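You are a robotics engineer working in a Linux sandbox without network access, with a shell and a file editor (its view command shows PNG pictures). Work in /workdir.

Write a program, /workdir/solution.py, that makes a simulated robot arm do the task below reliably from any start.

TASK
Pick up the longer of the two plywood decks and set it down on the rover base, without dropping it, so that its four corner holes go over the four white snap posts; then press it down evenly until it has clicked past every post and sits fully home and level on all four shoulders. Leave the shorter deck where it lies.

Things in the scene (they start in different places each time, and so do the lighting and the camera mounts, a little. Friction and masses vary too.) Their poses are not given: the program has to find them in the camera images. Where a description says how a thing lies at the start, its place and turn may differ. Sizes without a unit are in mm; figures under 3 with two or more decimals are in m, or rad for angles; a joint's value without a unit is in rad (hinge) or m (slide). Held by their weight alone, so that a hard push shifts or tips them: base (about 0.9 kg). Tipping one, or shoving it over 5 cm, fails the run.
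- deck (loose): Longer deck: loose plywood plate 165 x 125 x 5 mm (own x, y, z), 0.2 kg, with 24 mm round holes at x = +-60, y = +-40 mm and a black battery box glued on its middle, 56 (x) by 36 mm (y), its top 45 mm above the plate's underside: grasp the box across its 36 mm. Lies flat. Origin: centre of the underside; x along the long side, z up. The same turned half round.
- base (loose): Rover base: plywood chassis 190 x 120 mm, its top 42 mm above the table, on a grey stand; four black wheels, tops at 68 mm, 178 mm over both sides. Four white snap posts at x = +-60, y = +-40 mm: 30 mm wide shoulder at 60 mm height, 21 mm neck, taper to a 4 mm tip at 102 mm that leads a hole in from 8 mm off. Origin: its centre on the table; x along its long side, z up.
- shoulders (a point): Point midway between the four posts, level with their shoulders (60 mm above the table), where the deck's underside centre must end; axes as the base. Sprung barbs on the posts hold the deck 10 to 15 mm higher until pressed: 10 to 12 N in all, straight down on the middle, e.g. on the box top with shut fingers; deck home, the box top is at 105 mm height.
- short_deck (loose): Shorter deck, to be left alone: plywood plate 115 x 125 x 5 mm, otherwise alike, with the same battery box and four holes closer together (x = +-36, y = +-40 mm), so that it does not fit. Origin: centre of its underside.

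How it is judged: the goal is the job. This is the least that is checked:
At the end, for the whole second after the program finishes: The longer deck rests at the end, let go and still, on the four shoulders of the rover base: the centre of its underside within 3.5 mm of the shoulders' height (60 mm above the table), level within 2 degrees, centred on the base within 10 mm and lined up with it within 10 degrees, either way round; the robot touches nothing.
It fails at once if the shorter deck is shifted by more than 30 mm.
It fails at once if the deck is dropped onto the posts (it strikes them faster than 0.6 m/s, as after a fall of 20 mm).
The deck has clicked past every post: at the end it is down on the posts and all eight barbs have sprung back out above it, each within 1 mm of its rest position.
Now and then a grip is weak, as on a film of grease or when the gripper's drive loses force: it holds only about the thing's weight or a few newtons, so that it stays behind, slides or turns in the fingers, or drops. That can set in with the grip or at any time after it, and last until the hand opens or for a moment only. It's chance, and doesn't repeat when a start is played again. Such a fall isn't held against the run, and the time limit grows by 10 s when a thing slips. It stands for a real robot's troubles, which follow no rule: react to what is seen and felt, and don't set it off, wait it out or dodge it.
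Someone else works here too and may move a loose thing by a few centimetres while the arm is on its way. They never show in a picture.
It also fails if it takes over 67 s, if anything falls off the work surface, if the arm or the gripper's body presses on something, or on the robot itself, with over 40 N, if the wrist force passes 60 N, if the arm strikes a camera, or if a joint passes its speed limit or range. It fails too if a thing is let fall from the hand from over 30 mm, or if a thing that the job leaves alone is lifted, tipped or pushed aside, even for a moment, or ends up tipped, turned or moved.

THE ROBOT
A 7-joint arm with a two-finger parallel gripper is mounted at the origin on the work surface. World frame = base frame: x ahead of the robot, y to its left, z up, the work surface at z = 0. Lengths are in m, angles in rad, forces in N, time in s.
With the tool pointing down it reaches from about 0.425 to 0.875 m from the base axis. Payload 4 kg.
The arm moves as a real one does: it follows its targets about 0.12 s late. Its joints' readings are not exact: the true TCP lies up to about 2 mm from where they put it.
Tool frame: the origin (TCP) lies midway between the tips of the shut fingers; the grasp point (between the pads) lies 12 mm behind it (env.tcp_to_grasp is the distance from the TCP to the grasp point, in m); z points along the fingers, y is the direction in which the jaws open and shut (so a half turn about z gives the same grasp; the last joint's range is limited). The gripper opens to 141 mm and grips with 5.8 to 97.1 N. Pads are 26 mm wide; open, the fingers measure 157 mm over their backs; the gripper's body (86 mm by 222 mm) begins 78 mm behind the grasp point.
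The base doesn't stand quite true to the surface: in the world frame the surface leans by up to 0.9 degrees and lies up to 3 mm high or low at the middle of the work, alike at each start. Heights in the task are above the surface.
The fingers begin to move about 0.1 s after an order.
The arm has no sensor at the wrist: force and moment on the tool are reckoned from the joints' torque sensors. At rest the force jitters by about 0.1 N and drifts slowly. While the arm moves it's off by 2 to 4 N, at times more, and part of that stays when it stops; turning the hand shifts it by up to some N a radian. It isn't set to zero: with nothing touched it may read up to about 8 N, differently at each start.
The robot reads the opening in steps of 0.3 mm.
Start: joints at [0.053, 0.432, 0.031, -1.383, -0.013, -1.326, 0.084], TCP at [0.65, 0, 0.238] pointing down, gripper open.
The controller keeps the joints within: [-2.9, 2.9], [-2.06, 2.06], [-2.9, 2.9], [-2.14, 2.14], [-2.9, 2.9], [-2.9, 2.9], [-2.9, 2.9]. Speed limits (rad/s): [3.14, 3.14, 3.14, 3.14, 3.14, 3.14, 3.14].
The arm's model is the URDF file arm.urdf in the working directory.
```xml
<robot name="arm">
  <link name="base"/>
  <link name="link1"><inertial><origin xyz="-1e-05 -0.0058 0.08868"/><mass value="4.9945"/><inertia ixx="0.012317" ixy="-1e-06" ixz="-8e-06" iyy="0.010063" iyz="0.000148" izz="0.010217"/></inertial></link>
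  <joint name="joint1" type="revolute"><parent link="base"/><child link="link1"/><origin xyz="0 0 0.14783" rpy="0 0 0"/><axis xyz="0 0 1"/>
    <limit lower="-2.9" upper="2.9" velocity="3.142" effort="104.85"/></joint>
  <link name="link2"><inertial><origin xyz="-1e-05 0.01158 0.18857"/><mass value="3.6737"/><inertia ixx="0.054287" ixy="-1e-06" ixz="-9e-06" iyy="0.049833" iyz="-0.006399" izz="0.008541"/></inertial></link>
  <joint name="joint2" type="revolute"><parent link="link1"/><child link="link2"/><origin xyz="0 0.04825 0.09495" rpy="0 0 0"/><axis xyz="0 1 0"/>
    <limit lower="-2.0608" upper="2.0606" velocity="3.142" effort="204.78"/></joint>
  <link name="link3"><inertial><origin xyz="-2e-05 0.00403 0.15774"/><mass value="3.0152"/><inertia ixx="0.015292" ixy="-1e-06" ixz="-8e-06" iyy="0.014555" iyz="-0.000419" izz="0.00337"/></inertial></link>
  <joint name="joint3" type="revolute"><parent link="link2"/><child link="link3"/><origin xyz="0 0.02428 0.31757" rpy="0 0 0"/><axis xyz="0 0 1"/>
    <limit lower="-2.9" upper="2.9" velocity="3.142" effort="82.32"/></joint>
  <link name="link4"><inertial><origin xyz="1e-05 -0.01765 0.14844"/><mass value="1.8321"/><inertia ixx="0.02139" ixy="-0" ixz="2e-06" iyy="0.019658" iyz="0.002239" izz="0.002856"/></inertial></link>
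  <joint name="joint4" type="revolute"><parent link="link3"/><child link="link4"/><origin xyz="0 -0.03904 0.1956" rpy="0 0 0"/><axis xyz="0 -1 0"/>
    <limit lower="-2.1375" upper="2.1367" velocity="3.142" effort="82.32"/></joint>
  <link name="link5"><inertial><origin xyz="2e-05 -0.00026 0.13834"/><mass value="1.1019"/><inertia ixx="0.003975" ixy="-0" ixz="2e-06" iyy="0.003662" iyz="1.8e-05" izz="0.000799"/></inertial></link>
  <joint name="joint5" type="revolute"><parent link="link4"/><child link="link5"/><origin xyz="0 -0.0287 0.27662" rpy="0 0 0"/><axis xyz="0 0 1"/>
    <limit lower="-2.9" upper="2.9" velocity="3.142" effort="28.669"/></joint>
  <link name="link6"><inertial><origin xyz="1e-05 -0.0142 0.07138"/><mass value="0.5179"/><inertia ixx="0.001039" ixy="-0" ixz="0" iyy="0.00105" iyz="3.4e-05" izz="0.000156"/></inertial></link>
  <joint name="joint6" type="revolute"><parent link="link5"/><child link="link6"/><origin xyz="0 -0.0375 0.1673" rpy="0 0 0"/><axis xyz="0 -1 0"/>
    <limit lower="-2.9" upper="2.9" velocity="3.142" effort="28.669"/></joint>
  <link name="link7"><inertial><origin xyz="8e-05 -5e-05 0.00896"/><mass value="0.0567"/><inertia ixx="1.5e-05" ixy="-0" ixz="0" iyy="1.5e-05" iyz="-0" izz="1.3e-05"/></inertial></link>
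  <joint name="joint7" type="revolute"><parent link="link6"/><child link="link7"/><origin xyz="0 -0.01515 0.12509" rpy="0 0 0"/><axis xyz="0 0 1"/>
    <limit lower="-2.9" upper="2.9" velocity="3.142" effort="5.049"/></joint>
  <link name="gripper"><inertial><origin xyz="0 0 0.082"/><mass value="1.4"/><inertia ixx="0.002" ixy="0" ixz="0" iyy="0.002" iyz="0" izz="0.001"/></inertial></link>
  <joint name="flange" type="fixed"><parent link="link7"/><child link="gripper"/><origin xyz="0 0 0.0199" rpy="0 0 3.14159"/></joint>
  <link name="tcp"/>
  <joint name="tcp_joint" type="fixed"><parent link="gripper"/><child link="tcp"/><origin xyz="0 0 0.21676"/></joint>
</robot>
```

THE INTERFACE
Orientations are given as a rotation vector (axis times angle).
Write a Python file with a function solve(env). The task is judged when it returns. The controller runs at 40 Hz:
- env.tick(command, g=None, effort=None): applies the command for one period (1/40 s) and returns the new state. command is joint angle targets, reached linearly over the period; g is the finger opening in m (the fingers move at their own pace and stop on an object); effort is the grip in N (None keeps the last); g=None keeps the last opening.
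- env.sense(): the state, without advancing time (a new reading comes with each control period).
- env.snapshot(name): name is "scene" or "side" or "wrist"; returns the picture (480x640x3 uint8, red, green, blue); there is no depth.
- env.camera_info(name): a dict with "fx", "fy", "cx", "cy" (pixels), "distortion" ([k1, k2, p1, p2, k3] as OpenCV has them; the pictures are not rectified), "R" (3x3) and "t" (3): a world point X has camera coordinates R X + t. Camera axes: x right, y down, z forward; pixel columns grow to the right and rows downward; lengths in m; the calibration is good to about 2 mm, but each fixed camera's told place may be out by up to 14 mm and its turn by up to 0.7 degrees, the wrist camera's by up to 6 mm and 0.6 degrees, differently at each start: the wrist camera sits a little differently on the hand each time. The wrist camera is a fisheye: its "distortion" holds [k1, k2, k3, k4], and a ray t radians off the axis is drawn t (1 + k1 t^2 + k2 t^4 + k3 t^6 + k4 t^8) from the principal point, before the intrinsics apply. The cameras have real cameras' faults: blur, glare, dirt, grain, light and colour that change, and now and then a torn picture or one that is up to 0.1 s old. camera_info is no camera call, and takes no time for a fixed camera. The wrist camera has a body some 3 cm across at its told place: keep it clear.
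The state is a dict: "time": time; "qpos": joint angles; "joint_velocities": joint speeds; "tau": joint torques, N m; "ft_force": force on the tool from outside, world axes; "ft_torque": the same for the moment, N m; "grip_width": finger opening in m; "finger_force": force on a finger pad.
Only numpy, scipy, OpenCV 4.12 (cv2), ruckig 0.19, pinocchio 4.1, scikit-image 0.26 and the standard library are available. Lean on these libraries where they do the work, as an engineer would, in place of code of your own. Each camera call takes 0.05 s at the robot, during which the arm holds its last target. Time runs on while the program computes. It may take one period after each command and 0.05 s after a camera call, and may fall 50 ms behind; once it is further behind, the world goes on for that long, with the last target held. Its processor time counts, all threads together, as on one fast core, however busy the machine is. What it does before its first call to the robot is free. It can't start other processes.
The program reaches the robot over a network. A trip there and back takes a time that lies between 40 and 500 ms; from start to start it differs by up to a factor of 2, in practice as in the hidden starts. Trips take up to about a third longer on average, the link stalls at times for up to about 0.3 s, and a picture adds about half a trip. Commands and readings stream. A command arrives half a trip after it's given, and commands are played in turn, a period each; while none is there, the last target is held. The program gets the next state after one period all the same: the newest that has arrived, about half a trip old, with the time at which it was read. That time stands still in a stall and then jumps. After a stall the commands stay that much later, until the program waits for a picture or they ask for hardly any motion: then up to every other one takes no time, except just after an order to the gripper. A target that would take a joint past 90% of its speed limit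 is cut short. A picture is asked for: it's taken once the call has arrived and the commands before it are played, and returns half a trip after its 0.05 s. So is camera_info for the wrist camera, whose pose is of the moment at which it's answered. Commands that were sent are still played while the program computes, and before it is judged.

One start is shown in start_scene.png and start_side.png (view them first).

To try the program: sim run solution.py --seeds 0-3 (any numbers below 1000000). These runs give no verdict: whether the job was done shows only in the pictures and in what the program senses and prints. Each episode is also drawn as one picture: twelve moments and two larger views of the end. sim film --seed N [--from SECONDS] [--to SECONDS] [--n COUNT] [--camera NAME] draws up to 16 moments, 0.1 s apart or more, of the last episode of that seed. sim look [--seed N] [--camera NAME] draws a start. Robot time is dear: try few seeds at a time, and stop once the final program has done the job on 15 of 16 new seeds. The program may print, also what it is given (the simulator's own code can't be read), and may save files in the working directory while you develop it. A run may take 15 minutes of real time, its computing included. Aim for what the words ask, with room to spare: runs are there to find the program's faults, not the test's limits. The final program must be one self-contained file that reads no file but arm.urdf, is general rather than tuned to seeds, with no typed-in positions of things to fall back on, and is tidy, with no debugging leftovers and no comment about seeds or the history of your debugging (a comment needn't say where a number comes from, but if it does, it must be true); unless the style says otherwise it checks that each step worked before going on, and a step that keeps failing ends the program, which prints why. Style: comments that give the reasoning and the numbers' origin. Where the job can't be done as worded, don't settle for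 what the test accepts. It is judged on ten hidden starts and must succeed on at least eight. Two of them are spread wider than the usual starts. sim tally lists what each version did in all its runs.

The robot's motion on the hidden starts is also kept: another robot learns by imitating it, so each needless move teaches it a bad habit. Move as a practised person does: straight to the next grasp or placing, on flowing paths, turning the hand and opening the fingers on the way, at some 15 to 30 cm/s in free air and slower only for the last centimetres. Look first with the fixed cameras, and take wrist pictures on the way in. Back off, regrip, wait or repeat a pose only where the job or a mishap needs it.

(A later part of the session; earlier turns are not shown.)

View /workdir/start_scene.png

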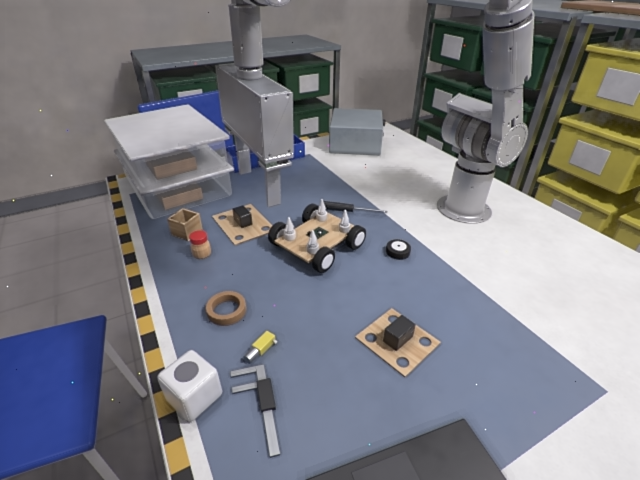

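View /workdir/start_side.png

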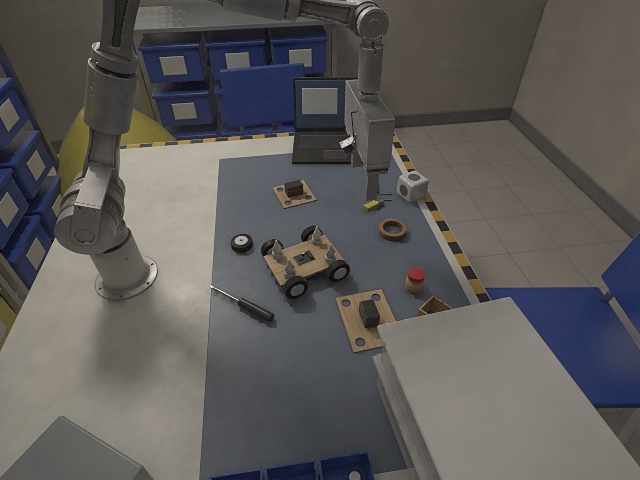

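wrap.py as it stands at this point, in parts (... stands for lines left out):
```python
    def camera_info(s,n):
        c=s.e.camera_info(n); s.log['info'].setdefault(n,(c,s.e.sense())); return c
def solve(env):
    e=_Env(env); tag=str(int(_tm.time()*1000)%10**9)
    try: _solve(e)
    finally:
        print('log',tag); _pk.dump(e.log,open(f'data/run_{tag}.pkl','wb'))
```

View /workdir/pics/film_5_4.png

```bash
cd /workdir; ls -la data; sed -i "s/tag=str(int(_tm.time()\*1000)%10\*\*9)/pass/; s/print('log',tag);/tag='%08x'%__import__('zlib').crc32(b''.join(p[1].tobytes() for p in e.log['pics'])); print('log',tag);/" wrap.py; cat > t2.py <<'E'
from dbg import *
rows=[]
for p in sorted(glob.glob('data/run_2175*')):
    L=pickle.load(open(p,'rb'))
    w=[cv2.resize(im[60:330,180:500],(480,405)) for n,im,s,k in L['pics'] if n=='wrist']
    rows+= [np.hstack(w[:4]),np.hstack(w[4:]+[w[0]*0])]
    print(p,[(n,round(s['time'],2),k) for n,im,s,k in L['pics']])
    for i,(q,g,e,s) in enumerate(L['ticks']):
        if i%5==0: print(i,'%.2f'%s['time'],(fk(q).translation*1e3).round(1),(fk(s['qpos']).translation*1e3).round(1),s['ft_force'].round(1),s['ft_torque'].round(2),'%.1f %.1f'%(s['grip_width']*1e3,s['finger_force']))
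cv2.imwrite('v.png',np.vstack(rows)[...,::-1])
E
python t2.py
```

View /workdir/v.png

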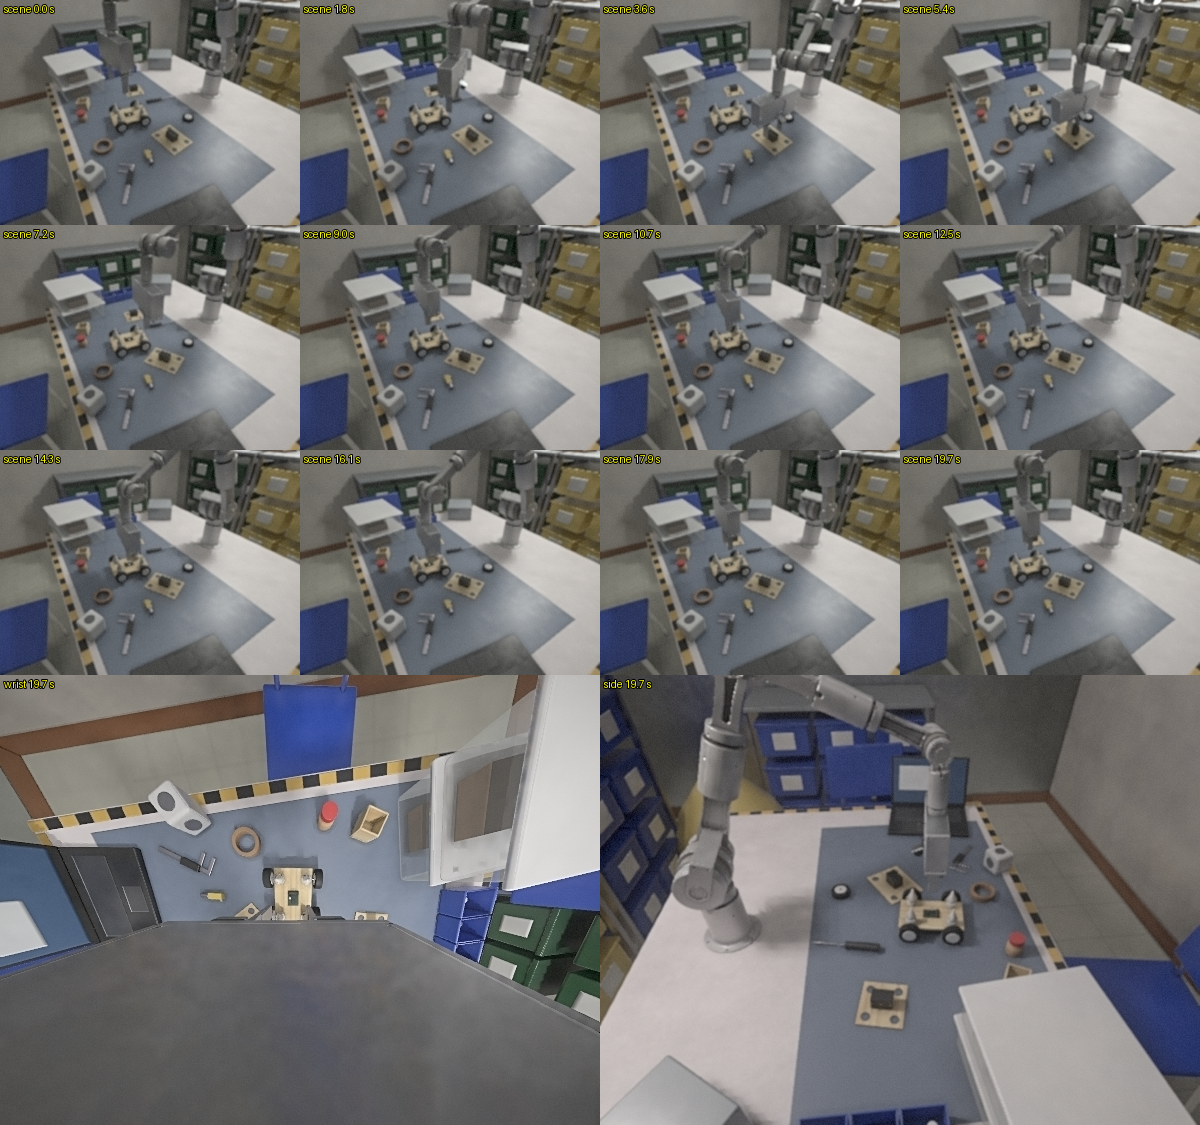

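```text
total 25832
drwxr-xr-x 2 agent agent     4096 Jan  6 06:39 .
drwxr-xr-x 5 agent agent     4096 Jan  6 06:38 ..
-rw-r--r-- 1 agent agent  2766487 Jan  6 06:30 probe_17027125.pkl
-rw-r--r-- 1 agent agent  2766487 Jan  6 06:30 probe_17028937.pkl
-rw-r--r-- 1 agent agent 10440350 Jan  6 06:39 run_217504601.pkl
-rw-r--r-- 1 agent agent 10463486 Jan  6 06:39 run_217504602.pkl
data/run_217504601.pkl [('scene', 0.29, 0), ('side', 0.52, 0), ('wrist', 2.65, 69), ('wrist', 5.0, 152), ('wrist', 7.47, 239), ('wrist', 8.93, 288), ('wrist', 14.84, 515), ('wrist', 15.68, 539), ('wrist', 17.01, 583), ('scene', 17.23, 583), ('side', 17.47, 583)]
0 0.72 [649.7   3.9 238.3] [649.7   4.3 238.3] [ 1.6 -0.8  0.7] [-0.06 -0.14 -0.03] 140.6 0.0
5 0.84 [648.7   2.1 237.5] [649.7   4.3 238.3] [ 1.5 -0.5  0.5] [-0.04 -0.1  -0.02] 140.6 0.0
10 0.97 [643.6  -7.3 233.8] [649.7   4.8 238.3] [ 1.9  0.2 -0.5] [ 0.06 -0.1  -0.01] 137.5 0.0
15 1.09 [633.  -26.9 225.9] [650.1   3.4 238.9] [1.1 0.9 0.6] [ 0.1  -0.06  0.01] 121.8 0.0
20 1.22 [618.3 -54.1 215. ] [644.6  -7.2 234. ] [2.7 1.4 0.4] [ 0.13 -0.2   0.02] 104.5 0.0
25 1.34 [602.6 -83.1 203.4] [632.5 -29.7 225.1] [ 1.8 -0.1  0.5] [ 0.   -0.12 -0.  ] 100.4 0.0
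30 1.47 [ 586.8 -112.2  191.7] [617.8 -57.6 214.4] [1.9 0.8 0.8] [ 0.06 -0.14  0.05] 100.1 0.0
35 1.59 [ 571.1 -141.2  180.1] [602.1 -86.9 203. ] [1.2 0.4 0.2] [ 0.03 -0.09  0.03] 100.1 0.0
40 1.72 [ 555.4 -170.2  168.5] [ 586.2 -116.1  191.4] [1.3 1.2 1.1] [ 0.09 -0.11  0.06] 100.1 0.0
45 1.84 [ 539.7 -199.2  156.8] [ 570.2 -145.1  179.7] [3.  0.1 0.3] [ 0.   -0.21  0.02] 100.1 0.0
50 1.97 [ 524.4 -227.5  145.5] [ 554.2 -174.1  168.2] [2.9 0.8 0.2] [ 0.05 -0.2   0.06] 100.1 0.0
55 2.09 [ 512.2 -250.   136.5] [ 538.6 -203.1  158.4] [ 1.1 -0.  -0.6] [ 0.01 -0.06  0.  ] 100.1 0.0
60 2.22 [ 505.4 -262.5  131.5] [ 523.1 -230.9  148.8] [1.6 2.7 0.4] [ 0.16 -0.13  0.13] 100.1 0.0
65 2.34 [ 503.5 -266.1  130.1] [ 509.2 -256.4  140.6] [ 1.1 -1.2 -0.5] [-0.15 -0.05  0.05] 100.1 0.0
70 2.75 [ 503.4 -266.2  129.9] [ 504.8 -263.9  130.8] [ 0.8 -0.3 -0.4] [-0.02 -0.05 -0.  ] 100.1 0.0
75 2.88 [ 502.4 -265.1  126.8] [ 504.9 -263.6  130.3] [ 1.6 -1.3  1.4] [-0.08 -0.18 -0.05] 100.1 0.0
80 3.00 [ 498.6 -261.   115.4] [ 504.2 -264.5  129.6] [ 1.9 -0.7  0.3] [-0.04 -0.12 -0.01] 93.4 0.0
85 3.12 [ 493.4 -255.3   99.3] [ 502.4 -264.5  124.9] [ 1.7 -1.   1.8] [-0.09 -0.17 -0.02] 81.5 0.0
90 3.25 [ 489.  -250.5   85.5] [ 498.4 -262.4  112.7] [ 2.1 -2.   0.1] [-0.15 -0.18 -0.06] 80.0 0.0
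95 3.38 [ 487.3 -248.5   75.1] [ 491.5 -257.1   97.2] [ 1.4 -0.3  0.1] [-0.03 -0.11  0.  ] 80.0 0.0
100 3.50 [ 487.1 -248.4   60.1] [ 487.2 -251.6   84.2] [ 2.1 -1.3 -0. ] [-0.07 -0.14 -0.06] 80.0 0.0
105 3.62 [ 487.1 -248.4   41.6] [ 487.8 -247.7   72.9] [ 0.3 -1.5 -0.2] [-0.1   0.01 -0.06] 80.0 0.0
110 3.75 [ 487.1 -248.4   26.4] [ 487.2 -248.7   57.5] [1.7 1.4 1.1] [ 0.07 -0.16  0.08] 80.0 0.0
115 3.88 [ 487.1 -248.4   20.4] [ 486.6 -248.9   39.6] [ 1.7 -0.1 -0.2] [-0.01 -0.12  0.02] 80.0 0.0
120 4.00 [ 487.1 -248.4   20. ] [ 486.5 -248.4   25.9] [ 2.9  0.  -0.3] [ 0.   -0.22  0.01] 80.0 0.0
125 4.12 [ 487.1 -248.4   20. ] [ 486.8 -248.4   20.8] [ 0.6 -0.6  1.2] [-0.04 -0.11 -0.02] 80.0 0.0
130 4.25 [ 487.1 -248.4   20. ] [ 487.2 -248.5   20.3] [1.  0.3 1.4] [-0.   -0.14  0.01] 76.9 0.0
135 4.38 [ 487.1 -248.4   20. ] [ 487.4 -248.2   20.2] [ 0.2 -0.4  1.7] [-0.04 -0.1  -0.01] 61.1 0.0
140 4.50 [ 487.1 -248.4   20. ] [ 487.9 -248.1   20.2] [ 0.1 -0.6  2.1] [-0.08 -0.12 -0.04] 43.6 0.1
145 4.62 [ 487.1 -248.4   20. ] [ 488.2 -248.5   20.3] [ 1.  -0.1  3.4] [ 0.17 -0.19 -0.  ] 35.9 39.9
150 4.75 [ 487.1 -248.4   20. ] [ 488.2 -248.6   20.3] [1.  0.4 3. ] [ 0.27 -0.21  0.01] 35.9 39.9
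155 5.10 [ 487.1 -248.4   20.7] [ 487.8 -248.6   20.2] [1.3 0.6 4.2] [ 0.37 -0.26 -0.05] 35.9 39.9
160 5.22 [ 487.1 -248.4   27.6] [ 487.8 -248.7   20.2] [1.3 1.1 3.7] [ 0.38 -0.22 -0.02] 35.9 39.9
165 5.35 [ 487.1 -248.4   46.3] [ 487.  -248.4   20.2] [ 2.3 -0.3  2. ] [ 0.01 -0.42  0.  ] 35.9 39.8
170 5.47 [ 487.1 -248.4   74.7] [ 481.5 -245.3   25.7] [ 1.7  0.3 -4.4] [ 0.03 -0.14  0.01] 35.9 39.8
175 5.60 [ 487.1 -248.4  105.6] [ 483.1 -245.9   46.4] [ 1.6 -0.7 -4.1] [-0.04 -0.08 -0.02] 35.9 39.8
180 5.72 [ 487.1 -248.4  131.4] [ 485.1 -246.5   75.1] [ 1.5 -0.9 -1.6] [-0.07 -0.12 -0.03] 35.9 39.8
185 5.85 [ 487.8 -246.2  145.9] [ 485.8 -246.1  105.1] [ 1.5  0.3 -2.7] [ 0.05 -0.07 -0.02] 35.9 39.8
190 5.97 [ 491.3 -235.5  149.9] [ 486.2 -246.4  129.3] [ 1.4  0.4 -1.5] [ 0.02 -0.07  0.04] 35.9 39.8
195 6.10 [ 498.5 -213.3  150. ] [ 486.7 -244.8  142.9] [ 1.9 -0.  -1.8] [-0.01 -0.11  0.02] 35.9 39.8
200 6.22 [ 507.8 -184.5  150. ] [ 487.7 -238.4  148.1] [-0.7 -2.4 -1.6] [-0.25  0.06 -0.02] 35.9 39.8
205 6.35 [ 517.5 -154.7  150. ] [ 498.2 -213.7  150.4] [ 0.4  0.3 -2. ] [ 0.03 -0.04  0.01] 35.9 39.8
210 6.47 [ 527.1 -125.   150. ] [ 509.7 -182.5  150.5] [ 0.3 -1.3 -1.9] [-0.07 -0.04 -0.06] 35.9 39.8
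215 6.60 [536.7 -95.3 150. ] [ 519.6 -151.   150.5] [ 2.2 -0.  -1.4] [-0.01 -0.18  0.01] 35.9 39.8
220 6.72 [546.3 -65.8 150. ] [ 528.1 -121.5  150.2] [ 1.4 -0.5 -2.4] [-0.03 -0.09 -0.02] 35.9 39.8
225 6.85 [554.4 -40.6 150. ] [535.3 -91.5 151.1] [ 0.2 -1.  -1.6] [-0.03  0.04 -0.03] 35.9 39.8
230 6.97 [559.1 -26.  150. ] [544.7 -62.6 151.4] [ 2.  -1.2 -0.3] [-0.07 -0.21 -0.04] 35.9 39.8
235 7.10 [560.5 -21.8 150. ] [553.  -38.7 151.4] [ 1.  -0.9 -2.8] [ 0.02 -0.05 -0.07] 35.9 39.8
240 7.52 [560.6 -21.5 150. ] [560.1 -22.  150.3] [ 0.4 -0.8 -2.8] [-0.03  0.01 -0.02] 35.9 39.8
245 7.64 [561.7 -18.2 149.8] [560.4 -21.8 150.1] [ 1.  -1.1 -2.2] [-0.06 -0.07 -0.04] 35.9 39.8
250 7.77 [565.8  -5.1 149.2] [560.6 -21.5 150. ] [ 1.  -0.9 -2.4] [-0.06 -0.05 -0.  ] 35.9 39.8
255 7.89 [572.6  16.5 148.2] [560.6 -19.2 149.8] [-0.7 -1.6 -1.5] [-0.13  0.17 -0.05] 35.9 39.8
260 8.02 [580.1  40.4 147.1] [565.6  -9.3 149.4] [ 1.6 -4.2 -0.3] [-0.41 -0.17 -0.04] 35.9 39.8
265 8.14 [587.4  63.4 146.1] [573.7  19.4 147.9] [ 1.7 -0.4 -4.3] [-0.03 -0.06  0.04] 35.9 39.8
270 8.27 [592.7  80.1 145.3] [581.8  47.5 146.8] [ 2.9 -0.6 -1.1] [-0.05 -0.24  0.02] 35.9 39.8
275 8.39 [594.6  86.2 145. ] [588.7  69.4 145.8] [ 0.9 -1.2 -2.4] [-0.01 -0.05 -0.05] 35.9 39.8
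280 8.52 [594.8  86.7 145. ] [593.1  83.9 145.1] [ 2.1  1.1 -3.4] [ 0.17 -0.1   0.01] 35.9 39.8
285 8.64 [594.8  86.7 145. ] [594.5  87.4 144.9] [ 1.9  0.5 -2.7] [ 0.07 -0.1   0.04] 35.9 39.8
290 9.00 [594.8  86.7 144.7] [594.7  87.2 145. ] [ 1.7  0.7 -2.2] [ 0.05 -0.08  0.05] 35.9 39.8
295 9.12 [594.8  86.7 140.2] [594.7  87.2 145. ] [ 1.5  0.9 -2.1] [ 0.07 -0.09  0.06] 35.9 39.8
300 9.25 [594.8  86.7 132.2] [594.6  87.  144.5] [ 1.   0.2 -1.1] [ 0.   -0.1   0.02] 35.9 39.8
305 9.38 [594.8  86.7 128.2] [595.6  87.2 140.5] [ 1.  -0.2 -1.8] [ 0.01 -0.05  0.  ] 35.9 39.8
310 9.50 [594.8  86.7 127. ] [596.8  87.5 132.7] [ 2.8 -0.4 -0.4] [-0.06 -0.28 -0.  ] 35.9 39.8
315 9.62 [594.8  86.7 124.5] [595.1  87.1 128.8] [ 1.8  0.1 -1.4] [-0.01 -0.13  0.03] 35.9 39.8
320 9.75 [594.8  86.7 122. ] [594.2  86.9 126.9] [ 1.7 -0.5 -0.8] [-0.06 -0.14  0.01] 35.9 39.8
325 9.88 [594.8  86.7 119.5] [594.5  86.8 124.3] [ 1.5  0.  -1. ] [-0.   -0.15  0.04] 35.9 39.8
330 10.00 [594.8  86.7 117. ] [594.7  86.4 121.8] [ 2.   0.5 -0.3] [ 0.01 -0.2   0.05] 35.9 39.8
335 10.12 [594.8  86.7 114.5] [594.7  86.4 119.2] [ 1.9  0.5 -0.8] [ 0.02 -0.18  0.04] 35.9 39.8
340 10.24 [594.8  86.7 112. ] [594.7  86.3 116.8] [ 1.7 -1.2 -1.6] [-0.08 -0.13 -0.03] 35.9 39.8
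345 10.38 [594.8  86.7 109.5] [594.8  86.3 114.2] [ 0.9 -0.3 -2.4] [-0.   -0.04  0.01] 35.9 39.8
350 10.50 [594.8  86.7 107. ] [594.8  86.3 111.7] [ 0.3  0.  -0.3] [-0.02 -0.07  0.01] 35.9 39.8
355 10.62 [594.8  86.7 104.5] [594.8  86.2 109.3] [ 1.4  0.3 -1.3] [ 0.01 -0.12  0.03] 35.9 39.8
360 10.75 [594.8  86.7 102. ] [594.8  86.4 106.7] [ 2.5 -0.8 -1.9] [-0.05 -0.17  0.03] 35.9 39.8
365 10.88 [594.8  86.7 101. ] [594.8  86.5 104.2] [ 1.8 -0.4 -0.4] [-0.04 -0.19  0.03] 35.9 39.8
370 11.00 [594.8  86.7 100. ] [594.7  86.7 102. ] [ 1.6  0.  -1.3] [-0.01 -0.13  0.02] 35.9 39.8
375 11.12 [594.8  86.7  99. ] [594.8  86.7 100.9] [ 2.1  0.2 -1.3] [-0.   -0.14  0.04] 35.9 39.8
380 11.25 [594.8  86.7  98. ] [594.6  86.7  99.9] [ 0.9 -0.1 -1.4] [-0.03  0.05  0.  ] 35.9 39.8
385 11.38 [594.8  86.7  97. ] [594.3  86.6  98.8] [ 0.3  0.1 -1. ] [-0.02  0.23  0.01] 35.9 39.8
390 11.50 [594.8  86.7  96. ] [594.   86.6  97.8] [-1.3  0.4 -1.2] [-0.    0.55  0.  ] 35.9 39.8
395 11.62 [594.8  86.7  95. ] [594.1  86.6  96.8] [-1.5  0.8 -0.2] [0.01 0.57 0.03] 35.9 39.8
400 11.75 [594.8  86.7  94. ] [594.5  86.6  96.1] [-1.8 -0.5  1.8] [-0.11  0.72 -0.  ] 35.9 39.8
405 11.88 [594.8  86.7  93. ] [594.7  86.4  95.4] [-1.9 -0.7  3.7] [-0.16  0.81  0.  ] 35.9 39.8
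410 12.00 [594.8  86.7  92. ] [594.9  86.3  94.6] [-2.  -0.4  5.7] [-0.19  0.89  0.04] 35.9 39.8
415 12.12 [594.8  86.7  91. ] [594.9  86.2  93.8] [-2.1 -0.4  7.1] [-0.2   0.96  0.05] 35.9 39.8
420 12.25 [594.8  86.7  90. ] [595.   86.2  93.1] [-2.2 -0.9  8.6] [-0.25  1.05  0.04] 35.9 39.8
425 12.38 [594.8  86.7  89. ] [595.   86.1  92.3] [-3.1 -1.2 10.8] [-0.3   1.12  0.01] 35.9 39.8
430 12.50 [594.8  86.7  88. ] [595.2  86.2  91.2] [-2.6 -0.3  5.7] [-0.24  0.59  0.  ] 35.9 39.8
435 12.62 [594.8  86.7  87. ] [595.6  86.3  89.2] [ 0.6 -0.3  1.6] [-0.16  0.28  0.05] 35.9 39.8
440 12.75 [594.8  86.7  86. ] [595.4  86.2  88.1] [-0.  -1.3  2.3] [-0.27  0.22  0.01] 35.9 39.8
445 12.88 [594.8  86.7  85. ] [595.4  86.1  87. ] [-0.2 -0.3  2.6] [-0.21  0.17  0.02] 35.9 39.8
450 12.99 [594.8  86.7  84. ] [595.2  86.1  85.8] [ 0.4 -0.1 -1.5] [-0.2  -0.14 -0.02] 35.9 39.8
455 13.12 [594.8  86.7  83. ] [595.3  86.1  83.6] [ 1.5 -0.5 -4.8] [-0.03 -0.08  0.01] 35.9 39.8
460 13.25 [594.8  86.7  82. ] [595.1  86.2  83.3] [ 2.  -0.9 -4. ] [-0.16 -0.07  0.01] 35.9 39.8
465 13.38 [594.8  86.7  81. ] [595.   86.2  83. ] [ 2.5 -0.4 -3.2] [-0.13 -0.13  0.05] 35.9 39.8
470 13.50 [594.8  86.7  80. ] [594.7  86.3  82.5] [ 1.9 -0.5 -1. ] [-0.21 -0.17  0.03] 35.9 39.8
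475 13.62 [594.8  86.7  79. ] [594.8  86.2  81.8] [2.9 0.2 0.5] [-0.04 -0.12  0.07] 35.9 39.8
480 13.75 [594.8  86.7  78. ] [595.   86.2  81.5] [ 0.8 -0.4  8.3] [-0.18  0.42  0.05] 35.9 39.8
485 13.88 [594.8  86.7  77. ] [595.   86.2  81.4] [-0.7 -0.5 13.8] [-0.2   0.78  0.04] 35.9 39.8
490 14.00 [594.8  86.7  76. ] [595.   86.2  81.4] [-2.5 -0.5 19.3] [-0.24  1.15  0.04] 35.9 39.8
495 14.12 [594.8  86.7  75.2] [595.   86.2  81.4] [-4.3 -0.2 24.4] [-0.22  1.55  0.04] 35.9 39.8
500 14.25 [594.8  86.7  75.2] [595.   86.2  81.3] [-5.8 -0.1 29.1] [-0.12  1.88  0.05] 35.9 39.8
505 14.38 [594.8  86.7  75.2] [595.   86.2  81.3] [-6.8 -0.2 31.5] [-0.04  2.12  0.03] 35.9 39.9
510 14.50 [594.8  86.7  75.2] [595.   86.2  81.3] [-7.  -0.4 31.5] [-0.06  2.16  0.01] 35.9 39.9
515 14.87 [594.8  86.7  75.2] [595.   86.2  81.3] [-7.4 -0.5 31.5] [-0.08  2.18  0.02] 35.9 39.9
520 14.99 [594.8  86.7  75.2] [595.   86.2  81.3] [-7.3 -0.4 31.5] [-0.07  2.19  0.02] 35.9 39.9
525 15.12 [594.8  86.7  75.2] [596.6  87.3  78.4] [ 2.6  1.1 -0.3] [ 0.1  -0.16  0.03] 39.0 0.0
530 15.24 [594.8  86.7  75.2] [594.9  87.8  75.5] [ 1.4 -0.4  1.6] [-0.06 -0.15  0.02] 54.7 0.0
535 15.37 [594.8  86.7  75.2] [594.2  87.4  75. ] [ 2.2 -0.3  0.8] [-0.03 -0.18  0.05] 68.4 0.0
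540 15.72 [594.8  86.7  75.3] [594.2  87.5  74.9] [ 3.8 -0.1  0.1] [ 0.   -0.24  0.06] 69.9 0.0
545 15.85 [594.8  86.7  78.8] [594.2  87.2  74.9] [ 3.6 -0.3  0.6] [-0.04 -0.25  0.04] 69.9 0.0
550 15.97 [594.8  86.7  92.4] [594.3  86.9  74.9] [ 3.4 -0.7  1.3] [-0.07 -0.26  0.03] 69.9 0.0
555 16.10 [594.8  86.7 114.6] [592.8  86.4  76.3] [ 1.8 -0.4 -0.9] [-0.05 -0.16  0.02] 69.9 0.0
560 16.23 [594.8  86.7 137.8] [591.2  85.7  92. ] [ 1.  -0.  -0.7] [-0.01 -0.07  0.02] 69.9 0.0
565 16.35 [594.8  86.7 154.2] [593.7  86.2 115.3] [ 0.7 -0.7 -0.2] [-0.04 -0.05 -0.04] 69.9 0.0
570 16.48 [594.8  86.7 159.6] [594.5  86.4 137.6] [ 1.7  0.2 -0.3] [ 0.03 -0.08  0.03] 69.9 0.0
575 16.59 [594.8  86.7 160. ] [594.7  86.4 152. ] [ 1.1  1.1 -0.8] [0.09 0.01 0.05] 69.9 0.0
580 16.73 [594.8  86.7 160. ] [594.6  86.6 158.2] [ 1.7 -1.1 -0.4] [-0.04 -0.08 -0.02] 69.9 0.0
data/run_217504602.pkl [('scene', 0.27, 0), ('side', 0.48, 0), ('wrist', 2.48, 64), ('wrist', 4.76, 146), ('wrist', 7.14, 233), ('wrist', 8.57, 281), ('wrist', 15.74, 559), ('wrist', 16.55, 583), ('wrist', 17.93, 629), ('scene', 18.13, 629), ('side', 18.34, 629)]
0 0.68 [649.7   4.  238.3] [649.7   4.2 238.3] [-4.   0.8 -1.2] [ 0.14  0.56 -0.17] 140.6 0.0
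5 0.82 [648.4   5.6 237.4] [649.7   4.2 238.3] [-3.3  0.4 -1.5] [ 0.08  0.43 -0.13] 140.6 0.0
10 0.94 [641.8  13.7 233.2] [649.7   5.3 238.4] [-2.8  0.5 -1.3] [ 0.1   0.39 -0.11] 135.7 0.0
15 1.07 [627.9  30.8 224.4] [650.1   7.7 238.4] [ 1.  -0.4 -1.1] [-0.04 -0.03 -0.04] 119.5 0.0
20 1.18 [608.8  54.4 212.3] [642.3  11.8 233.6] [-1.2 -1.9  0.6] [-0.22  0.22 -0.  ] 103.7 0.0
25 1.32 [588.3  79.7 199.3] [626.7  33.1 223.5] [-2.4 -2.7 -1.2] [-0.35  0.32  0.02] 100.1 0.0
30 1.44 [567.8 104.9 186.3] [607.2  61.5 211.2] [-4.3  0.  -1.5] [ 0.03  0.61 -0.08] 100.1 0.0
35 1.57 [547.4 130.1 173.3] [586.6  89.  198.3] [-4.2  0.4 -1.5] [ 0.05  0.58 -0.03] 100.1 0.0
40 1.69 [526.9 155.4 160.3] [565.4 113.8 185.4] [-4.1  1.1 -1.1] [ 0.14  0.59 -0.01] 100.1 0.0
45 1.82 [506.9 180.  147.6] [545.3 137.4 173.1] [-4.4  0.6 -0.3] [0.06 0.68 0.04] 100.1 0.0
50 1.93 [490.9 199.7 137.4] [526.3 161.  161. ] [-2.9  0.3 -1. ] [0.02 0.41 0.06] 100.1 0.0
55 2.07 [481.9 210.8 131.7] [505.5 186.7 148. ] [-4.1  2.6 -0.9] [0.32 0.6  0.03] 100.1 0.0
60 2.19 [479.3 214.  130.1] [490.7 204.9 139.1] [-4.1  3.  -1. ] [0.37 0.58 0.03] 100.1 0.0
65 2.53 [479.2 214.2 129.9] [480.4 215.7 132.8] [-3.6  3.8 -1.5] [ 0.5   0.54 -0.  ] 100.1 0.0
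70 2.65 [479.8 214.5 126.5] [480.1 214.9 132.4] [-3.4  3.6 -0.1] [0.52 0.5  0.01] 100.1 0.0
75 2.78 [482.1 215.6 114.3] [479.9 214.7 130.6] [-3.8  3.2  0.4] [0.46 0.62 0.02] 92.4 0.0
80 2.91 [485.1 217.1  97.8] [480.8 215.5 123.9] [-3.3  3.1  0.7] [0.42 0.5  0.01] 81.3 0.0
85 3.03 [487.5 218.3  83.9] [483.2 216.  109.9] [-4.1  2.7 -0.1] [0.36 0.63 0.06] 80.0 0.0
90 3.16 [488.3 218.7  72.6] [486.  216.4  94. ] [-3.7  3.7 -2.1] [0.49 0.54 0.02] 80.0 0.0
95 3.28 [488.4 218.8  56.5] [487.8 217.7  81.1] [-3.4  3.8  0. ] [ 0.57  0.55 -0.  ] 80.0 0.0
100 3.40 [488.4 218.8  38.1] [488.6 218.4  69.3] [-1.9  2.6  0.4] [0.37 0.33 0.  ] 80.0 0.0
105 3.53 [488.4 218.8  24.4] [488.4 218.6  51.8] [-3.2  3.   0.6] [0.44 0.51 0.02] 80.0 0.0
110 3.66 [488.4 218.8  20.2] [488.2 218.6  35. ] [-2.8  4.3 -1.3] [ 0.6   0.42 -0.04] 80.0 0.0
115 3.78 [488.4 218.8  20. ] [487.9 218.5  23.7] [-2.3  4.3 -0.8] [ 0.65  0.37 -0.07] 80.0 0.0
120 3.91 [488.4 218.8  20. ] [488.3 218.6  20.5] [-2.8  3.9 -1.8] [ 0.52  0.39 -0.03] 80.0 0.0
125 3.97 [488.4 218.8  20. ] [488.5 218.7  20.3] [-3.2  3.4 -0.7] [0.46 0.49 0.  ] 79.5 0.0
130 3.97 [488.4 218.8  20. ] [488.5 218.7  20.3] [-3.2  3.4 -0.7] [0.46 0.49 0.  ] 79.5 0.0
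135 4.28 [488.4 218.8  20. ] [488.5 218.8  20.2] [-3.   2.9 -0.6] [0.4  0.47 0.01] 39.0 0.0
140 4.41 [488.4 218.8  20. ] [488.6 218.9  20.2] [-1.9  2.4  0.7] [0.33 0.43 0.03] 35.9 39.9
145 4.53 [488.4 218.8  20. ] [488.6 218.9  20.2] [-1.9  2.5  0.6] [0.32 0.43 0.02] 35.9 39.9
150 4.88 [488.4 218.8  21.3] [488.7 218.9  20.2] [-1.8  2.7  3.2] [0.39 0.52 0.01] 35.9 39.9
155 5.01 [488.4 218.8  30.3] [488.7 218.9  20.2] [-1.7  3.   3.2] [0.4  0.52 0.01] 35.9 39.9
160 5.13 [488.4 218.8  51.4] [488.1 218.7  20.5] [-1.5  3.7 -4.2] [0.47 0.24 0.03] 35.9 39.9
165 5.26 [488.4 218.8  80.9] [482.6 217.4  30.8] [-3.9  1.6 -3.9] [0.23 0.55 0.05] 35.9 39.9
170 5.38 [488.4 218.8 111.4] [486.  218.8  54.2] [-3.7  3.1 -4.8] [0.39 0.5  0.04] 35.9 39.9
175 5.51 [488.4 218.7 135.3] [486.9 219.3  83.8] [-3.4  1.7 -3.9] [0.17 0.46 0.08] 35.9 39.9
180 5.63 [489.3 216.7 147.4] [487.3 219.5 113. ] [-2.   2.9 -3.8] [ 0.31  0.23 -0.01] 35.9 39.9
185 5.76 [492.7 208.5 150. ] [487.7 219.3 134.5] [-3.7  3.6 -4.1] [0.39 0.46 0.01] 35.9 39.9
190 5.88 [499.  193.5 150. ] [489.2 215.3 145.3] [-4.9  3.6 -2.3] [0.46 0.72 0.07] 35.9 39.9
195 6.01 [506.7 175.3 150. ] [493.  205.3 147.9] [-3.4  4.1 -4.4] [ 0.51  0.42 -0.05] 35.9 20.8
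200 6.13 [514.6 156.8 150. ] [499.7 189.7 149.1] [-4.4  3.9 -2.2] [ 0.49  0.6  -0.02] 34.3 0.9
205 6.25 [522.4 138.4 150. ] [507.7 173.  149.8] [-3.7  2.9  0.2] [ 0.43  0.59 -0.05] 5.4 0.0
210 6.38 [530.2 119.9 150. ] [515.9 153.1 149.7] [-4.7  1.7 -0.8] [ 0.24  0.69 -0.04] 0.5 0.0
215 6.51 [537.8 101.9 150. ] [522.5 134.2 149. ] [-4.   1.7 -1.2] [ 0.23  0.56 -0.08] 0.5 0.0
220 6.63 [543.7  88.  150. ] [529.8 115.6 149.3] [-4.   0.8 -1. ] [ 0.13  0.57 -0.08] 0.5 0.0
225 6.76 [546.6  81.1 150. ] [537.3  98.2 150.6] [-3.3  1.6 -1.2] [ 0.24  0.45 -0.14] 0.5 0.0
230 6.88 [547.2  79.7 150. ] [543.1  83.  151.6] [-2.8  0.5 -1.4] [ 0.09  0.38 -0.08] 0.5 0.0
235 7.22 [547.4  79.4 150. ] [546.1  79.6 150.9] [-3.  -0.4 -0.7] [-0.05  0.41 -0.07] 0.5 0.0
240 7.35 [549.7  74.9 149.8] [546.4  80.7 150.4] [-2.9  0.8 -1. ] [ 0.15  0.4  -0.13] 0.5 0.0
245 7.47 [557.   60.8 149. ] [546.9  80.4 150.1] [-3.2  1.2 -2.1] [ 0.14  0.39 -0.08] 0.5 0.0
250 7.60 [567.9  39.7 147.9] [551.6  73.5 149.6] [-3.9  1.5 -2.3] [ 0.25  0.48 -0.15] 0.5 0.0
255 7.72 [579.4  17.6 146.8] [559.6  59.1 148.9] [-3.5  1.8 -1. ] [ 0.24  0.47 -0.15] 0.5 0.0
260 7.85 [589.7  -2.2 145.7] [571.1  35.7 147.7] [-4.   1.  -0.8] [ 0.18  0.58 -0.15] 0.5 0.0
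265 7.97 [595.6 -13.6 145.1] [582.3  13.5 146.5] [-4.  -0.  -1.8] [ 0.05  0.54 -0.11] 0.5 0.0
270 8.09 [597.  -16.3 145. ] [591.4  -5.2 145.5] [-4.6  0.2 -1.5] [ 0.08  0.65 -0.17] 0.5 0.0
275 8.22 [597.  -16.4 145. ] [596.1 -19.9 145.3] [-3.8  0.5 -1.1] [ 0.2   0.52 -0.23] 0.5 0.0
280 8.35 [597.  -16.4 145. ] [596.9 -16.4 144.9] [-3.4  0.4 -1.1] [ 0.07  0.46 -0.1 ] 0.5 0.0
285 8.69 [597.  -16.4 143.7] [596.7 -15.2 145.1] [-2.6 -1.  -1.4] [-0.13  0.34 -0.03] 0.5 0.0
290 8.82 [597.  -16.4 137. ] [596.7 -13.8 145. ] [-3.6 -0.6 -1.1] [-0.12  0.49 -0.02] 0.5 0.0
295 8.94 [597.  -16.4 129.8] [597.3 -15.  143.1] [-4.3 -1.1 -0. ] [-0.19  0.63 -0.06] 0.5 0.0
300 9.07 [597.  -16.4 128. ] [599.9 -15.4 136.2] [-2.9 -0.3 -0.5] [-0.04  0.45 -0.08] 0.5 0.0
305 9.19 [597.  -16.4 126. ] [597.4 -16.  129.9] [-4.3  0.7 -0.8] [ 0.12  0.63 -0.16] 0.5 0.0
310 9.32 [597.  -16.4 123.5] [596.7 -16.2 127.9] [-4.1 -0.4 -0.6] [-0.06  0.59 -0.1 ] 0.5 0.0
315 9.44 [597.  -16.4 121. ] [596.9 -16.3 125.7] [-3.8 -0.1  1.1] [-0.06  0.64 -0.1 ] 0.5 0.0
320 9.57 [597.  -16.4 118.5] [596.9 -16.4 123.1] [-3.5 -1.2  0.2] [-0.18  0.53 -0.03] 0.5 0.0
325 9.69 [597.  -16.4 116. ] [597.  -16.3 120.5] [-2.9 -0.1 -0.4] [-0.01  0.43 -0.06] 0.5 0.0
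330 9.81 [597.  -16.4 113.5] [597.  -16.2 118.2] [-2.4 -1.1 -0.4] [-0.16  0.35 -0.01] 0.5 0.0
335 9.94 [597.  -16.4 111. ] [597.  -16.1 115.5] [-3.4  0.5  0.1] [ 0.05  0.51 -0.13] 0.5 0.0
340 10.07 [597.  -16.4 108.5] [597.  -16.4 113. ] [-4.1  0.7 -0.6] [ 0.12  0.59 -0.16] 0.5 0.0
345 10.19 [597.  -16.4 106. ] [597.  -16.4 110.5] [-4.3  1.3  0.3] [ 0.18  0.65 -0.18] 0.5 0.0
350 10.32 [597.  -16.4 103.5] [597.  -16.5 108. ] [-4.1 -0.2  0. ] [-0.06  0.64 -0.09] 0.5 0.0
355 10.44 [597.  -16.4 101.6] [597.  -16.5 105.5] [-4.9 -0.5  0.4] [-0.1   0.78 -0.11] 0.5 0.0
360 10.57 [597.  -16.4 100.6] [597.  -16.4 103. ] [-3.5  1.  -0.2] [ 0.14  0.53 -0.13] 0.5 0.0
365 10.68 [597.  -16.4  99.6] [596.9 -16.4 101.5] [-4.   0.7 -0.4] [ 0.11  0.59 -0.14] 0.5 0.0
370 10.82 [597.  -16.4  98.6] [597.  -16.4 100.4] [-4.3  0.3 -0.5] [ 0.05  0.63 -0.12] 0.5 0.0
375 10.94 [597.  -16.4  97.6] [597.  -16.4  99.4] [-4.1  1.5 -0.6] [ 0.24  0.61 -0.2 ] 0.5 0.0
380 11.07 [597.  -16.4  96.6] [597.  -16.4  98.4] [-3.6  0.5 -0.4] [ 0.07  0.52 -0.12] 0.5 0.0
385 11.19 [597.  -16.4  95.6] [597.  -16.4  97.4] [-3.8  0.7  0.1] [ 0.09  0.61 -0.13] 0.5 0.0
390 11.32 [597.  -16.4  94.6] [597.  -16.4  96.4] [-4.6  1.   0. ] [ 0.14  0.7  -0.18] 0.5 0.0
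395 11.44 [597.  -16.4  93.6] [597.  -16.4  95.4] [-4.4  1.3  0.4] [ 0.17  0.7  -0.18] 0.5 0.0
400 11.57 [597.  -16.4  92.6] [597.  -16.4  94.4] [-4.1  0.9 -0.4] [ 0.16  0.59 -0.17] 0.5 0.0
405 11.69 [597.  -16.4  91.6] [597.  -16.4  93.4] [-3.   0.5 -0.8] [ 0.1  0.4 -0.1] 0.5 0.0
410 11.82 [597.  -16.4  90.6] [597.  -16.4  92.4] [-2.5  0.5 -0.4] [ 0.1   0.37 -0.1 ] 0.5 0.0
415 11.94 [597.  -16.4  89.6] [597.  -16.4  91.4] [-2.7  0.3 -0.3] [ 0.06  0.4  -0.08] 0.5 0.0
420 12.06 [597.  -16.4  88.6] [597.  -16.4  90.5] [-2.9  0.2 -0.6] [ 0.04  0.4  -0.09] 0.5 0.0
425 12.19 [597.  -16.4  87.6] [597.  -16.4  89.4] [-2.5  1.2 -1. ] [ 0.2   0.32 -0.12] 0.5 0.0
430 12.32 [597.  -16.4  86.6] [597.  -16.4  88.4] [-2.6  0.6 -0.1] [ 0.07  0.39 -0.1 ] 0.5 0.0
435 12.44 [597.  -16.4  85.6] [597.  -16.4  87.4] [-3.4  1.2 -0.3] [ 0.18  0.49 -0.14] 0.5 0.0
440 12.57 [597.  -16.4  84.6] [597.  -16.4  86.4] [-3.7  0.8 -0.6] [ 0.12  0.52 -0.14] 0.5 0.0
445 12.68 [597.  -16.4  83.6] [597.  -16.4  85.5] [-3.4  0.7  0.3] [ 0.09  0.54 -0.13] 0.5 0.0
450 12.82 [597.  -16.4  82.6] [597.  -16.4  84.4] [-3.4 -0.  -0.1] [-0.01  0.53 -0.09] 0.5 0.0
455 12.94 [597.  -16.4  81.6] [597.  -16.4  83.4] [-4.4 -0.   0.2] [-0.03  0.66 -0.11] 0.5 0.0
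460 13.07 [597.  -16.4  80.6] [597.  -16.4  82.4] [-4.5  0.5  0. ] [ 0.08  0.69 -0.14] 0.5 0.0
465 13.19 [597.  -16.4  79.6] [597.  -16.4  81.4] [-4.  1.  1.] [ 0.12  0.64 -0.15] 0.5 0.0
470 13.31 [597.  -16.4  78.6] [597.  -16.4  80.5] [-3.1  1.1  1.2] [ 0.1   0.52 -0.13] 0.5 0.0
475 13.44 [597.  -16.4  77.6] [597.  -16.4  79.4] [-3.6  1.3  0.1] [ 0.19  0.55 -0.16] 0.5 0.0
480 13.57 [597.  -16.4  76.6] [597.  -16.4  78.4] [-3.3  0.5 -0.4] [ 0.06  0.5  -0.12] 0.5 0.0
485 13.69 [597.  -16.4  75.6] [597.  -16.4  77.4] [-3.4  1.6 -0.1] [ 0.21  0.53 -0.17] 0.5 0.0
490 13.82 [597.  -16.4  74.6] [597.  -16.4  76.4] [-2.7  0.3 -0.7] [ 0.04  0.38 -0.09] 0.5 0.0
495 13.94 [597.  -16.4  73.6] [597.  -16.4  75.4] [-2.7  0.5 -0.4] [ 0.07  0.4  -0.09] 0.5 0.0
500 14.07 [597.  -16.4  72.6] [597.  -16.4  74.4] [-3.   0.   0.3] [-0.02  0.49 -0.09] 0.5 0.0
505 14.19 [597.  -16.4  71.6] [597.  -16.4  73.4] [-3.1  0.4 -0.4] [ 0.04  0.47 -0.1 ] 0.5 0.0
510 14.32 [597.  -16.4  70.6] [597.  -16.4  72.4] [-3.4  0.9 -0.7] [ 0.13  0.48 -0.14] 0.5 0.0
515 14.44 [597.  -16.4  69.6] [597.  -16.4  71.4] [-2.8  0.7 -0.6] [ 0.12  0.39 -0.11] 0.5 0.0
520 14.56 [597.  -16.4  68.6] [597.  -16.4  70.5] [-3.   0.7  0.1] [ 0.1   0.48 -0.11] 0.5 0.0
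525 14.69 [597.  -16.4  67.6] [597.  -16.5  69.4] [-3.1  0.5  0.1] [ 0.05  0.47 -0.1 ] 0.5 0.0
530 14.82 [597.  -16.4  66.6] [596.9 -16.7  68.4] [-3.1 -0.1  0.3] [-0.03  0.5  -0.07] 0.5 0.0
535 14.94 [597.  -16.4  65.6] [596.9 -16.7  67.4] [-3.  -0.8 -0.5] [-0.12  0.43 -0.05] 0.5 0.0
540 15.07 [597.  -16.4  65. ] [596.9 -16.7  66.4] [-3.3 -1.5 -0.3] [-0.24  0.49 -0.  ] 0.5 0.0
545 15.19 [597.  -16.4  65. ] [596.9 -16.7  65.4] [-3.  -0.8 -0.5] [-0.14  0.45 -0.05] 0.5 0.0
550 15.32 [597.  -16.4  65. ] [596.9 -16.4  65. ] [-3.  -0.5 -1.2] [-0.05  0.41 -0.05] 0.5 0.0
555 15.44 [597.  -16.4  65. ] [597.  -16.4  65. ] [-3.3 -0.4 -0.6] [-0.06  0.48 -0.07] 0.5 0.0
560 15.79 [597.  -16.4  65. ] [597.  -16.4  65. ] [-3.3 -0.5 -0.4] [-0.07  0.47 -0.06] 0.5 0.0
565 15.92 [597.  -16.4  65. ] [597.  -16.4  65. ] [-3.2 -0.5 -0.5] [-0.08  0.48 -0.06] 0.5 0.0
570 16.04 [597.  -16.4  65. ] [597.  -16.4  65. ] [-3.3 -0.5 -0.6] [-0.09  0.48 -0.05] 8.3 0.0
575 16.17 [597.  -16.4  65. ] [597.  -16.4  65. ] [-3.5 -0.5 -0.5] [-0.07  0.49 -0.05] 25.0 0.0
580 16.28 [597.  -16.4  65. ] [597.  -16.4  65. ] [-3.5 -0.6 -0.7] [-0.07  0.52 -0.06] 41.5 0.0
585 16.63 [597.  -16.4  65.3] [597.  -16.4  65. ] [-3.5 -0.4 -0.7] [-0.07  0.49 -0.07] 69.9 0.0
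590 16.76 [597.  -16.4  70.3] [597.  -16.4  65. ] [-3.5 -0.5 -0.7] [-0.07  0.5  -0.07] 69.9 0.0
595 16.88 [597.  -16.4  86.3] [596.9 -16.4  65. ] [-3.7 -0.6 -0.8] [-0.09  0.53 -0.07] 69.9 0.0
600 17.01 [597.  -16.4 110. ] [594.1 -16.3  69.9] [-3.6  0.5 -3. ] [ 0.1   0.46 -0.12] 69.9 0.0
605 17.13 [597.  -16.4 134.3] [594.3 -15.9  89.5] [-4.4 -0.5 -1.6] [-0.06  0.6  -0.09] 69.9 0.0
610 17.26 [597.  -16.4 152.4] [595.9 -15.8 113.9] [-4.1  0.7 -1.5] [ 0.15  0.54 -0.15] 69.9 0.0
615 17.38 [597.  -16.4 159.3] [596.3 -15.9 136.9] [-2.  -0.2 -0.1] [-0.02  0.24 -0.03] 69.9 0.0
620 17.51 [597.  -16.4 160. ] [596.6 -16.2 152.3] [-2.7  0.6 -1. ] [ 0.12  0.29 -0.1 ] 69.9 0.0
625 17.63 [597.  -16.4 160. ] [596.6 -16.  158. ] [-4.   0.5 -1. ] [ 0.1   0.54 -0.13] 69.9 0.0
```

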